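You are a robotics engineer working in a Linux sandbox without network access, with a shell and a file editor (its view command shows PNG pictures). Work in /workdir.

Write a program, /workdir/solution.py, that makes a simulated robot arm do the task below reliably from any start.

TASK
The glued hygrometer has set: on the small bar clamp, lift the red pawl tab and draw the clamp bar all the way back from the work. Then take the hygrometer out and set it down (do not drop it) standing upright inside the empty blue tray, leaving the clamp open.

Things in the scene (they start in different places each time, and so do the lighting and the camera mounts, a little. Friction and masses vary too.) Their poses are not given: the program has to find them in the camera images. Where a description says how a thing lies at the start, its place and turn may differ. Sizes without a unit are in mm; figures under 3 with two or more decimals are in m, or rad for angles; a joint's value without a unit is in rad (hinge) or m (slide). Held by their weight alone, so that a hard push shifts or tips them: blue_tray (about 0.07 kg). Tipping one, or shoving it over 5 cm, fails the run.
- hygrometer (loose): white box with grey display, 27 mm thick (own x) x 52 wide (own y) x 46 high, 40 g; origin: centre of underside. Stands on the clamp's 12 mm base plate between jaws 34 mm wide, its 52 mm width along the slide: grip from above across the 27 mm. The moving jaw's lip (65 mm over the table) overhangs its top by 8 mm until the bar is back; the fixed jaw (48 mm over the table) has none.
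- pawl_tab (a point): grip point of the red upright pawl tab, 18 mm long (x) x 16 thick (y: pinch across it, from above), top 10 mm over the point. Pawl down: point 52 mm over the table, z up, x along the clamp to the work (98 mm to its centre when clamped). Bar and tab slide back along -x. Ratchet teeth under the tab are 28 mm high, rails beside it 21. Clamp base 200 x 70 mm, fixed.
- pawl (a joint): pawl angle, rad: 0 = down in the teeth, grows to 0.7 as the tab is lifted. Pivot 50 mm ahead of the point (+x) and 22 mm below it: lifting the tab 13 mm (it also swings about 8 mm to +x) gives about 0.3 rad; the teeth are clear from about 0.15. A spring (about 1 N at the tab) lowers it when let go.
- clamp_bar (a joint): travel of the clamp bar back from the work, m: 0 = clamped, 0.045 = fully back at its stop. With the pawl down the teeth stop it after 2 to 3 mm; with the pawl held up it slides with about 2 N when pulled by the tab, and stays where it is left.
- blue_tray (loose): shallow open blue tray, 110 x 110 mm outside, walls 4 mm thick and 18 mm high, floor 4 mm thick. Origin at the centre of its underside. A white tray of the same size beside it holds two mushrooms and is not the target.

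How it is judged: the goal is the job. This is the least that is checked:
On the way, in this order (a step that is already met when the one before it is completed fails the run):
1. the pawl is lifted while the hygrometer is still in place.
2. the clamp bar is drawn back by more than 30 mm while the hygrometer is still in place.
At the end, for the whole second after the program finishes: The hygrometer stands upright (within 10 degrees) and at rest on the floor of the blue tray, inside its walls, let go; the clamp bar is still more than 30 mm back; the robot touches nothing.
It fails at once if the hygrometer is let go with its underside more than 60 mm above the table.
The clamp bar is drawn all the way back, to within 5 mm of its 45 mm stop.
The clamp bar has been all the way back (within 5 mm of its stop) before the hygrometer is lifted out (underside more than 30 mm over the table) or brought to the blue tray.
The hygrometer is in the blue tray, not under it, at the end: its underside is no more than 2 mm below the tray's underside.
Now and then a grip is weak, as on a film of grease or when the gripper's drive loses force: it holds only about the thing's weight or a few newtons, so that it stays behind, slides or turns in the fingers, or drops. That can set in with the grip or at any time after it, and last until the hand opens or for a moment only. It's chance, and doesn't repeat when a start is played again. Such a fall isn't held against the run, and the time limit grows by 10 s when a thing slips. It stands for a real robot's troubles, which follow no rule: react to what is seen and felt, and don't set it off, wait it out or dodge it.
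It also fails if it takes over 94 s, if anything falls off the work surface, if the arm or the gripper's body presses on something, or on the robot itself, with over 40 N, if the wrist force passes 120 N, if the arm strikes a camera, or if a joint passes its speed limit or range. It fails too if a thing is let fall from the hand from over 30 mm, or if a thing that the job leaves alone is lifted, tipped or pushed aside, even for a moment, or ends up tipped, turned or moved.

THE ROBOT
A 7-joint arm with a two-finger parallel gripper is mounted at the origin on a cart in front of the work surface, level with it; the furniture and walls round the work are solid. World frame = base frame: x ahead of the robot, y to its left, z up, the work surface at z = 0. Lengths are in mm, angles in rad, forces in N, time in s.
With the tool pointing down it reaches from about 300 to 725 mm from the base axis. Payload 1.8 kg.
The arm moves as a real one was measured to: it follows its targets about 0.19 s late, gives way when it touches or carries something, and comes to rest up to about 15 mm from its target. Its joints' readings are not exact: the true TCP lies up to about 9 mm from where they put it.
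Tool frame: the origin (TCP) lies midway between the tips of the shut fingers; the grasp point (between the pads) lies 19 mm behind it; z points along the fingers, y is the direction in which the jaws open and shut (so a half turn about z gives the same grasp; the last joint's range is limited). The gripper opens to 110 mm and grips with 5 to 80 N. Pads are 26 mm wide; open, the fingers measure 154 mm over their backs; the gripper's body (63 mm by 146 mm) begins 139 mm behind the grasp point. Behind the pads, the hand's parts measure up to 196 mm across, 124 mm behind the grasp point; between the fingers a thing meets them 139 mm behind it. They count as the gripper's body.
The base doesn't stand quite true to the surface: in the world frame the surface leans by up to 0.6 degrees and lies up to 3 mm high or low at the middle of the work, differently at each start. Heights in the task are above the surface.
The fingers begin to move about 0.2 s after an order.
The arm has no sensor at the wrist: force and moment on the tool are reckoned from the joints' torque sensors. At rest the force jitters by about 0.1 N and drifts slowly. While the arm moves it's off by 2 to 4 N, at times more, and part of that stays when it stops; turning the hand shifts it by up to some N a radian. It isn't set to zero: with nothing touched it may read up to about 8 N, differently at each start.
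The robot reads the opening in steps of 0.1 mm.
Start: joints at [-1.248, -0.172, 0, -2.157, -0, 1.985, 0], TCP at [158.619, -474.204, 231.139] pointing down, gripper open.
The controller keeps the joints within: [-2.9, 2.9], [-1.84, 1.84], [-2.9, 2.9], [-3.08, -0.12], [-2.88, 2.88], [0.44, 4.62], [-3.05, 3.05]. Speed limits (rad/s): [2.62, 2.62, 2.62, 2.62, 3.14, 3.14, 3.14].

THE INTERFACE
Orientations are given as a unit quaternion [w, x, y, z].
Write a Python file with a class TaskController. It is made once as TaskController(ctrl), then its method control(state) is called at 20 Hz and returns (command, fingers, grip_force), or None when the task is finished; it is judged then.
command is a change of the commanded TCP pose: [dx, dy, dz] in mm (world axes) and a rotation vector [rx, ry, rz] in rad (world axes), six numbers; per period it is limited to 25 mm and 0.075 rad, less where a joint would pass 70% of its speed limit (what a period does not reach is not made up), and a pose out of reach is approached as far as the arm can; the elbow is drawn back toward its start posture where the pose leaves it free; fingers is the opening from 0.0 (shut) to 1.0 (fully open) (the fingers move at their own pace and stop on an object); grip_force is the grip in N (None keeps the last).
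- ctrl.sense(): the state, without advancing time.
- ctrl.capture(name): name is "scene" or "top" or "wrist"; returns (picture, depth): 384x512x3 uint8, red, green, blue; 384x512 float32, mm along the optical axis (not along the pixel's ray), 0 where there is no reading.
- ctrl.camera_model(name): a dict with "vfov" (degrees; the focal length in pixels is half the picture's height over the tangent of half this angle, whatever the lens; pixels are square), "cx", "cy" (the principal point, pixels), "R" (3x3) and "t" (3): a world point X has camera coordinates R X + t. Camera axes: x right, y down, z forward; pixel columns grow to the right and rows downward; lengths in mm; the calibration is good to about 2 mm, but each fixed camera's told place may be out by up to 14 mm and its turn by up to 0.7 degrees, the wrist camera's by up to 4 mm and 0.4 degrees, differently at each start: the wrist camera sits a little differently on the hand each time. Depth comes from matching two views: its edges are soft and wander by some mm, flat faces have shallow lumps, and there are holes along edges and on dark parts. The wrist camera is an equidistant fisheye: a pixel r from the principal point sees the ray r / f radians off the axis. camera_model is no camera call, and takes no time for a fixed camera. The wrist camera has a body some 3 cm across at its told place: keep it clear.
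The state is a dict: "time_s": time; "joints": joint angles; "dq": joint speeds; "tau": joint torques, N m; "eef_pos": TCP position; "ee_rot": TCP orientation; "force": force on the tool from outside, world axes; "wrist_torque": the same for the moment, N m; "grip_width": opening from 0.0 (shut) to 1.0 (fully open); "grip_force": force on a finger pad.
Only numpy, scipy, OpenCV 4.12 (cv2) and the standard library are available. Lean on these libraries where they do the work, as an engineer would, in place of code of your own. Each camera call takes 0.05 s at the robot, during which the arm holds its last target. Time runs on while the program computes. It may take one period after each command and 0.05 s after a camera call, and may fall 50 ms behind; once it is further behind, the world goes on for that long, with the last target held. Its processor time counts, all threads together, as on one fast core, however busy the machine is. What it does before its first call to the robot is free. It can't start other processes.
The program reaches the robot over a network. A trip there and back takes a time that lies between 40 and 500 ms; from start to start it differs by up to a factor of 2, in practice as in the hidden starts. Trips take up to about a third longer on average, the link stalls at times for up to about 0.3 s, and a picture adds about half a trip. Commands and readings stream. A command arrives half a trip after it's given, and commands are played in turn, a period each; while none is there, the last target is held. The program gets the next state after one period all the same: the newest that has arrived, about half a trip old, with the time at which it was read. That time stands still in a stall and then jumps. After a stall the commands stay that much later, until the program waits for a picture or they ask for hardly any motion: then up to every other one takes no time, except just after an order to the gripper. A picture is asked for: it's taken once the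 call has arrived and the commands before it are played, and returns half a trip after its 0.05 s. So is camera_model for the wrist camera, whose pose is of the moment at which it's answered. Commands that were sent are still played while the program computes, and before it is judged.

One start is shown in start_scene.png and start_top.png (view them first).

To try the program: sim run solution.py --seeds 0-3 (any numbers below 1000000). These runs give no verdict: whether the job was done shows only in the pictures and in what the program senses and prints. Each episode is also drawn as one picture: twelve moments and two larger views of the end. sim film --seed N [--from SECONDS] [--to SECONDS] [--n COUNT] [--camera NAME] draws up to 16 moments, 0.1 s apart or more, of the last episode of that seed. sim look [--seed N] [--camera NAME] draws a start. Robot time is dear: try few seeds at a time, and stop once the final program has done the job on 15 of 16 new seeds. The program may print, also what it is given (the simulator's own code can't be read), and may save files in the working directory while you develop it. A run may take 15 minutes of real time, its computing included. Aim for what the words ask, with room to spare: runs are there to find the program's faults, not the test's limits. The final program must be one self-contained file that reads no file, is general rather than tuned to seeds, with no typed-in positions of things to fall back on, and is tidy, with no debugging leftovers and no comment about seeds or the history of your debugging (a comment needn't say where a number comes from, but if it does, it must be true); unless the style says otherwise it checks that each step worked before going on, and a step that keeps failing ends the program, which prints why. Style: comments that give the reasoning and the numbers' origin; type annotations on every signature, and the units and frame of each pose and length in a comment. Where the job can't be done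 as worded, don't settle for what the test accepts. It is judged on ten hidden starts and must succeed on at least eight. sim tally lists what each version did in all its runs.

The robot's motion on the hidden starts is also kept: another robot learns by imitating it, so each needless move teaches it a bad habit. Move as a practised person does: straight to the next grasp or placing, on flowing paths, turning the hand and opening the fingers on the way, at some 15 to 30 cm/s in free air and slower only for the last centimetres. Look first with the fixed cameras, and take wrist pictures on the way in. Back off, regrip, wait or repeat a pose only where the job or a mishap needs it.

View /workdir/start_scene.png

View /workdir/start_top.png

```bash
cd /workdir; ls -la; sim --help; sim run --help; sim film --help; sim look --help; nproc; python3 -V
```

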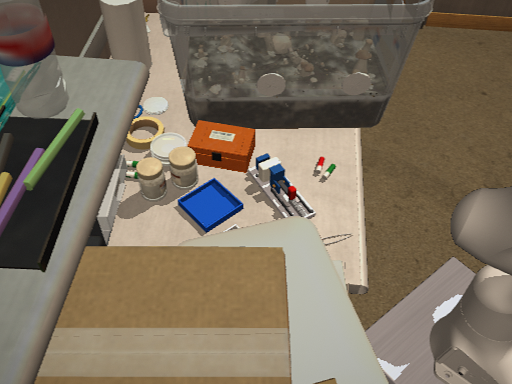

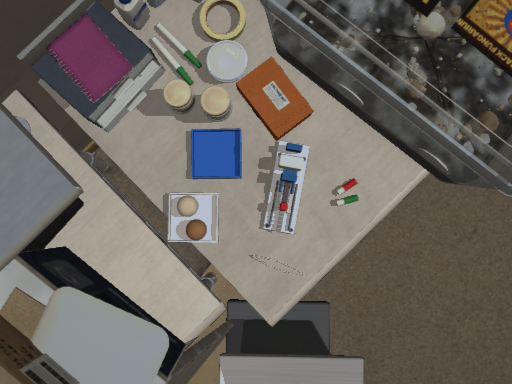

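```text
total 552
drwxr-xr-x  3 agent agent   4096 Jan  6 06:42 .
drwxr-xr-x 23 root  root    4096 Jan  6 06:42 ..
drwxr-xr-x  2 agent agent   4096 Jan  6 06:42 pics
-rw-r--r--  1 agent agent 268387 Jan  1  1970 start_scene.png
-rw-r--r--  1 agent agent 278578 Jan  1  1970 start_top.png
usage: sim [-h] {run,look,film,tally} ...

positional arguments:
  {run,look,film,tally}

options:
  -h, --help            show this help message and exit
usage: sim run [-h] [--seeds SEEDS] [--film] program

positional arguments:
  program

options:
  -h, --help     show this help message and exit
  --seeds SEEDS
  --film
usage: sim film [-h] [--seed SEED] [--from START] [--to STOP] [--n N]
                [--camera CAMERA]

options:
  -h, --help       show this help message and exit
  --seed SEED
  --from START
  --to STOP
  --n N
  --camera CAMERA
usage: sim look [-h] [--seed SEED] [--camera CAMERA]

options:
  -h, --help       show this help message and exit
  --seed SEED
  --camera CAMERA
4
Python 3.13.15
```

```bash
cd /workdir; mkdir -p d; cat > grab.py <<'E'
import numpy as np, pickle, time, os
class TaskController:
    def __init__(s, ctrl):
        s.c=ctrl
        out={}
        st=ctrl.sense(); print(st)
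        for n in ("top","scene","wrist"):
            out[n]=(ctrl.capture(n),ctrl.camera_model(n)); print(n,out[n][1], ctrl.sense()["time_s"])
        out['st']=st
        k=len([f for f in os.listdir('/workdir/d') if f.startswith('g')])
        pickle.dump(out,open(f'/workdir/d/g{k}_{os.getpid()}.pkl','wb'))
    def control(s,state):
        return None
E
time sim run grab.py --seeds 0-5; ls d pics
```

```text
seed 0: ran (2.89 s)
  peaks (forces smoothed over 0.04 s; joint_speed as a share of its limit): {'wrist_N': 0.05, 'joint_speed': 0.0}
  printed:
    {'time_s': 0.0, 'joints': array([-1.24800340e+00, -1.72528771e-01,  2.05643193e-04, -2.15578982e+00,
           -1.90963476e-07,  1.98525802e+00,  1.94031715e-05]), 'dq': array([-0.00265283, -0.00080972, -0.00193826, -0.00045072,  0.00137791,
            0.0030407 ,  0.00076766]), 'tau': array([ -1.56840355, -28.70375496,  -1.7174727 ,  27.43214185,
             0.38599123,   3.43335346,   0.11828779]), 'eef_pos': array([ 158.8878976 , -474.70436645,  231.99579802]), 'ee_rot': array([ 5.97709114e-04,  8.11599959e-01, -5.84212727e-01,  8.00018149e-04]), 'force': array([ 2.10255577,  2.43826406, -3.98184525]), 'wrist_torque': array([ 0.39186177, -0.15471799,  0.11094064]), 'grip_force': 0.0, 'grip_width': 0.9995294117647058}
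    top {'vfov': 34.72647804030105, 'cx': 253.30412445367082, 'cy': 190.4140294620682, 'R': array([[-0.00299759, -0.99998421, -0.00475292],
           [-0.99889895,  0.00321679, -0.04680314],
           [ 0.04681769,  0.00460739, -0.99889282]]), 't': array([ 117.21468226,  531.76161215, 1357.64095882])} 0.2667
    scene {'vfov': 40.472591526278826, 'cx': 254.01269675351782, 'cy': 199.57314682107761, 'R': array([[-0.68455609, -0.72858643, -0.02334043],
           [-0.54797649,  0.53544874, -0.64266353],
           [ 0.48073353, -0.42714922, -0.76579293]]), 't': array([395.09556705, 263.32072606, 981.7194134 ])} 0.7833
    wrist {'vfov': 65.70646984690485, 'cx': 256.65371210015616, 'cy': 187.36424848025067, 'R': array([[-9.48597343e-01, -3.16484053e-01,  9.62124689e-04],
           [-3.09283873e-01,  9.27652513e-01,  2.09294772e-01],
           [-6.71309752e-02,  1.98238895e-01, -9.77852122e-01]]), 't': array([ 18.12525815, 462.44937935, 562.72349824])} 1.4583
seed 1: ran (2.8 s)
  peaks (forces smoothed over 0.04 s; joint_speed as a share of its limit): {'wrist_N': 0.07, 'joint_speed': 0.0}
  printed:
    {'time_s': 0.0, 'joints': array([-1.24799788e+00, -1.72521343e-01,  1.63605703e-04, -2.15580418e+00,
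            3.06227399e-06,  1.98528971e+00, -5.19688014e-06]), 'dq': array([-0.00222259,  0.00063429,  0.00262602,  0.00209477,  0.00140486,
            0.00202844,  0.00031515]), 'tau': array([ 8.02573905e-01, -2.76885532e+01,  7.17566247e-01,  2.47977755e+01,
            8.55254357e-01,  2.31423632e+00, -1.36314851e-02]), 'eef_pos': array([ 158.87374742, -474.7134889 ,  231.98809209]), 'ee_rot': array([ 5.96490133e-04,  8.11596274e-01, -5.84217837e-01,  8.07000071e-04]), 'force': array([-0.07972894, -3.46727708, -1.05760677]), 'wrist_torque': array([-0.00258433, -0.00171834, -0.01550792]), 'grip_force': 0.0, 'grip_width': 0.9995294117647058}
    top {'vfov': 34.72647804030105, 'cx': 253.30412445367082, 'cy': 190.4140294620682, 'R': array([[-0.01901631, -0.99981798,  0.00154425],
           [-0.99970876,  0.01899123, -0.01489055],
           [ 0.01485852, -0.00182696, -0.99988794]]), 't': array([ 116.79951443,  487.0842731 , 1361.36700276])} 0.275
    scene {'vfov': 40.472591526278826, 'cx': 254.01269675351782, 'cy': 199.57314682107761, 'R': array([[-0.64144931, -0.76716271, -0.00203875],
           [-0.58303314,  0.48921647, -0.64864444],
           [ 0.49861322, -0.41488387, -0.76108885]]), 't': array([437.21044169, 291.90174805, 964.11343086])} 0.725
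    wrist {'vfov': 65.70646984690485, 'cx': 256.65371210015616, 'cy': 187.36424848025067, 'R': array([[-9.48607146e-01, -3.16454682e-01,  9.57577891e-04],
           [-3.09256099e-01,  9.27661929e-01,  2.09294076e-01],
           [-6.71203988e-02,  1.98241719e-01, -9.77852276e-01]]), 't': array([ 18.12677867, 462.44958359, 562.71966643])} 1.375
seed 2: ran (2.75 s)
  peaks (forces smoothed over 0.04 s; joint_speed as a share of its limit): {'wrist_N': 0.05, 'joint_speed': 0.0}
  printed:
    {'time_s': 0.0, 'joints': array([-1.24797385e+00, -1.72516106e-01,  2.12170064e-04, -2.15579053e+00,
           -1.02009336e-05,  1.98530117e+00,  2.96871407e-06]), 'dq': array([ 0.00151795,  0.00132254,  0.00123376, -0.00177269,  0.00143365,
            0.00020104, -0.0004283 ]), 'tau': array([-1.77241070e-02, -2.84867469e+01, -1.30698761e-01,  2.66119663e+01,
            5.14356406e-01,  2.86498901e+00,  2.27231177e-02]), 'eef_pos': array([ 158.90644541, -474.71232643,  231.99294573]), 'ee_rot': array([ 6.10569084e-04,  8.11616432e-01, -5.84189815e-01,  8.09099158e-04]), 'force': array([-0.1715327 , -0.38165638, -3.72124404]), 'wrist_torque': array([ 0.08143071, -0.28294983,  0.02346649]), 'grip_force': 0.0, 'grip_width': 0.9995294117647058}
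    top {'vfov': 34.72647804030105, 'cx': 253.30412445367082, 'cy': 190.4140294620682, 'R': array([[-0.03067595, -0.99943964, -0.01339344],
           [-0.99824998,  0.03131169, -0.05016528],
           [ 0.05055654,  0.01183113, -0.99865112]]), 't': array([ 120.68919693,  515.36032417, 1379.43127245])} 0.275
    scene {'vfov': 40.472591526278826, 'cx': 254.01269675351782, 'cy': 199.57314682107761, 'R': array([[-0.65193436, -0.75819485, -0.01105257],
           [-0.5746842 ,  0.50354681, -0.64511913],
           [ 0.49469148, -0.41422359, -0.76400206]]), 't': array([400.08596373, 272.52518065, 977.69009419])} 0.6583
    wrist {'vfov': 65.70646984690485, 'cx': 256.65371210015616, 'cy': 187.36424848025067, 'R': array([[-9.48592115e-01, -3.16499712e-01,  9.64863257e-04],
           [-3.09298635e-01,  9.27647565e-01,  2.09294888e-01],
           [-6.71368249e-02,  1.98237050e-01, -9.77852095e-01]]), 't': array([ 18.12385525, 462.45699328, 562.71573857])} 1.3333
seed 3: ran (3.31 s)
  peaks (forces smoothed over 0.04 s; joint_speed as a share of its limit): {'wrist_N': 0.08, 'joint_speed': 0.0}
  printed:
    {'time_s': 0.0, 'joints': array([-1.24798624e+00, -1.72524247e-01,  2.55380900e-04, -2.15579322e+00,
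            2.00788161e-05,  1.98528482e+00,  6.86235460e-06]), 'dq': array([ 3.09843272e-04,  1.85182628e-03, -2.68658633e-04, -1.45726660e-03,
           -1.48445573e-05, -2.34249133e-03, -4.00591489e-04]), 'tau': array([ -1.19824883, -25.88951766,  -1.411915  ,  24.1023703 ,
             0.58032274,   2.40211728,   0.07157086]), 'eef_pos': array([ 158.9262885 , -474.69933979,  231.99429737]), 'ee_rot': array([ 5.99130937e-04,  8.11620563e-01, -5.84184085e-01,  8.10619063e-04]), 'force': array([1.49832145, 0.75231998, 1.62113933]), 'wrist_torque': array([-0.01836974, -0.10881839,  0.0597019 ]), 'grip_force': 0.0, 'grip_width': 0.9995294117647058}
    top {'vfov': 34.72647804030105, 'cx': 253.30412445367082, 'cy': 190.4140294620682, 'R': array([[-1.22111528e-02, -9.99924488e-01, -1.38035490e-03],
           [-9.99094117e-01,  1.22572684e-02, -4.07517508e-02],
           [ 4.07655930e-02,  8.81478598e-04, -9.99168349e-01]]), 't': array([ 101.39533475,  506.67181724, 1376.43837726])} 0.3917
    scene {'vfov': 40.472591526278826, 'cx': 254.01269675351782, 'cy': 199.57314682107761, 'R': array([[-0.62940512, -0.77703362,  0.0082434 ],
           [-0.58943244,  0.47047975, -0.65667207],
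           [ 0.50637792, -0.41817169, -0.75413118]]), 't': array([410.7590984 , 293.45559119, 973.832251  ])} 0.9583
    wrist {'vfov': 65.70646984690485, 'cx': 256.65371210015616, 'cy': 187.36424848025067, 'R': array([[-9.48574954e-01, -3.16551114e-01,  9.74190287e-04],
           [-3.09347364e-01,  9.27632337e-01,  2.09290364e-01],
           [-6.71547885e-02,  1.98226234e-01, -9.77853054e-01]]), 't': array([ 18.12114141, 462.45307018, 562.72145925])} 1.8417
seed 4: ran (3.01 s)
  peaks (forces smoothed over 0.04 s; joint_speed as a share of its limit): {'wrist_N': 0.08, 'joint_speed': 0.0}
  printed:
    {'time_s': 0.0, 'joints': array([-1.24799414e+00, -1.72522809e-01,  1.69189990e-04, -2.15578498e+00,
            5.70486806e-06,  1.98528241e+00, -1.98509446e-05]), 'dq': array([-0.00063875, -0.00023661, -0.00148915,  0.00119529,  0.00118734,
           -0.00115587, -0.00036842]), 'tau': array([  2.28045456, -27.22715775,   2.12252677,  25.45538888,
             1.77728204,   2.72725095,   0.21068607]), 'eef_pos': array([ 158.88058776, -474.71730473,  231.99726566]), 'ee_rot': array([ 5.99799443e-04,  8.11602937e-01, -5.84208569e-01,  8.12843055e-04]), 'force': array([-4.58900509, -1.07366876, -0.99157233]), 'wrist_torque': array([-0.19121256,  0.64916914,  0.22292898]), 'grip_force': 0.0, 'grip_width': 0.9995294117647058}
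    top {'vfov': 34.72647804030105, 'cx': 253.30412445367082, 'cy': 190.4140294620682, 'R': array([[-0.0381503 , -0.9992428 ,  0.00764122],
           [-0.99832843,  0.03778093, -0.04373729],
           [ 0.04341548, -0.00929704, -0.99901384]]), 't': array([ 116.11618617,  524.22129149, 1343.63991255])} 0.3333
    scene {'vfov': 40.472591526278826, 'cx': 254.01269675351782, 'cy': 199.57314682107761, 'R': array([[-0.65472864, -0.75574114,  0.01362835],
           [-0.58417115,  0.49448451, -0.64360636],
           [ 0.47966079, -0.4293488 , -0.76523534]]), 't': array([ 414.28220388,  292.75519106, 1007.90576197])} 0.7833
    wrist {'vfov': 65.70646984690485, 'cx': 256.65371210015616, 'cy': 187.36424848025067, 'R': array([[-9.48606586e-01, -3.16456360e-01,  9.57917822e-04],
           [-3.09257763e-01,  9.27661672e-01,  2.09292756e-01],
           [-6.71206473e-02,  1.98240243e-01, -9.77852558e-01]]), 't': array([ 18.12667716, 462.44808649, 562.71902666])} 1.5667
seed 5: ran (3.16 s)
  peaks (forces smoothed over 0.04 s; joint_speed as a share of its limit): {'wrist_N': 0.06, 'joint_speed': 0.0}
  printed:
    {'time_s': 0.0, 'joints': array([-1.24798475e+00, -1.72527100e-01,  1.96094298e-04, -2.15581024e+00,
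            8.27970819e-06,  1.98526856e+00, -2.37308214e-05]), 'dq': array([-0.00113541, -0.00236552,  0.00057175, -0.00059173,  0.00112031,
           -0.00375653, -0.00102959]), 'tau': array([  0.68734172, -26.42905707,   0.466185  ,  23.99768338,
             1.06984009,   1.56112687,  -0.304019  ]), 'eef_pos': array([ 158.89306782, -474.69714238,  231.98622474]), 'ee_rot': array([ 5.90535003e-04,  8.11614270e-01, -5.84192854e-01,  7.98064728e-04]), 'force': array([-0.10881475, -2.62528224, -0.75441404]), 'wrist_torque': array([-0.921228  ,  0.12976243, -0.30923235]), 'grip_force': 0.0, 'grip_width': 0.9995294117647058}
    top {'vfov': 34.72647804030105, 'cx': 253.30412445367082, 'cy': 190.4140294620682, 'R': array([[-0.02526981, -0.9996634 , -0.00587489],
           [-0.99805663,  0.02556317, -0.05682864],
           [ 0.05695969,  0.00442742, -0.99836666]]), 't': array([ 112.31013078,  514.53778759, 1364.92488848])} 0.325
    scene {'vfov': 40.472591526278826, 'cx': 254.01269675351782, 'cy': 199.57314682107761, 'R': array([[-0.64516843, -0.76397414, -0.01006012],
           [-0.56275008,  0.48406036, -0.67007307],
           [ 0.5167882 , -0.42664865, -0.74222697]]), 't': array([434.78910064, 305.99065732, 965.9019944 ])} 0.85
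    wrist {'vfov': 65.70646984690485, 'cx': 256.65371210015616, 'cy': 187.36424848025067, 'R': array([[-9.48595021e-01, -3.16491009e-01,  9.62997841e-04],
           [-3.09290422e-01,  9.27650068e-01,  2.09295929e-01],
           [-6.71336046e-02,  1.98239230e-01, -9.77851874e-01]]), 't': array([ 18.12457759, 462.45643853, 562.71836149])} 1.6917
6 run
d:
g0_863.pkl
g1_866.pkl
g2_867.pkl
g3_868.pkl
g4_899.pkl
g5_902.pkl

pics:

real	0m16.209s
user	0m0.030s
sys	0m0.000s
```

```bash
cd /workdir; cat > v.py <<'E'
import pickle,glob,cv2,numpy as np
fs=sorted(glob.glob('d/g*.pkl'))
ims=[];cr=[];sc=[]
for f in fs:
    o=pickle.load(open(f,'rb'))
    (im,d),m=o['top']
    ims.append(im[...,::-1]); sc.append(o['scene'][0][0][...,::-1])
cv2.imwrite('a.png',np.vstack([np.hstack(ims[:3]),np.hstack(ims[3:6])]))
o=pickle.load(open(fs[0],'rb'))
(im,d),m=o['top']
f=192/np.tan(np.radians(m['vfov']/2))
v,u=np.mgrid[:384,:512]
P=(np.dstack([(u-m['cx'])/f*d,(v-m['cy'])/f*d,d])-m['t'])@m['R']
z=cv2.applyColorMap(np.clip((P[...,2]+20)*2.5,0,255).astype(np.uint8),cv2.COLORMAP_TURBO); z[d==0]=0
s=np.s_[100:280,150:370]
a=np.hstack([cv2.resize(x[s],None,fx=3.5,fy=3.5,interpolation=cv2.INTER_NEAREST) for x in (im[...,::-1],z)])
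w=np.hstack([o['wrist'][0][0][...,::-1],sc[1],sc[2]])
cv2.imwrite('b.png',np.vstack([a[:,:1536],w]))
E
python3 v.py
```

View /workdir/a.png

View /workdir/b.png

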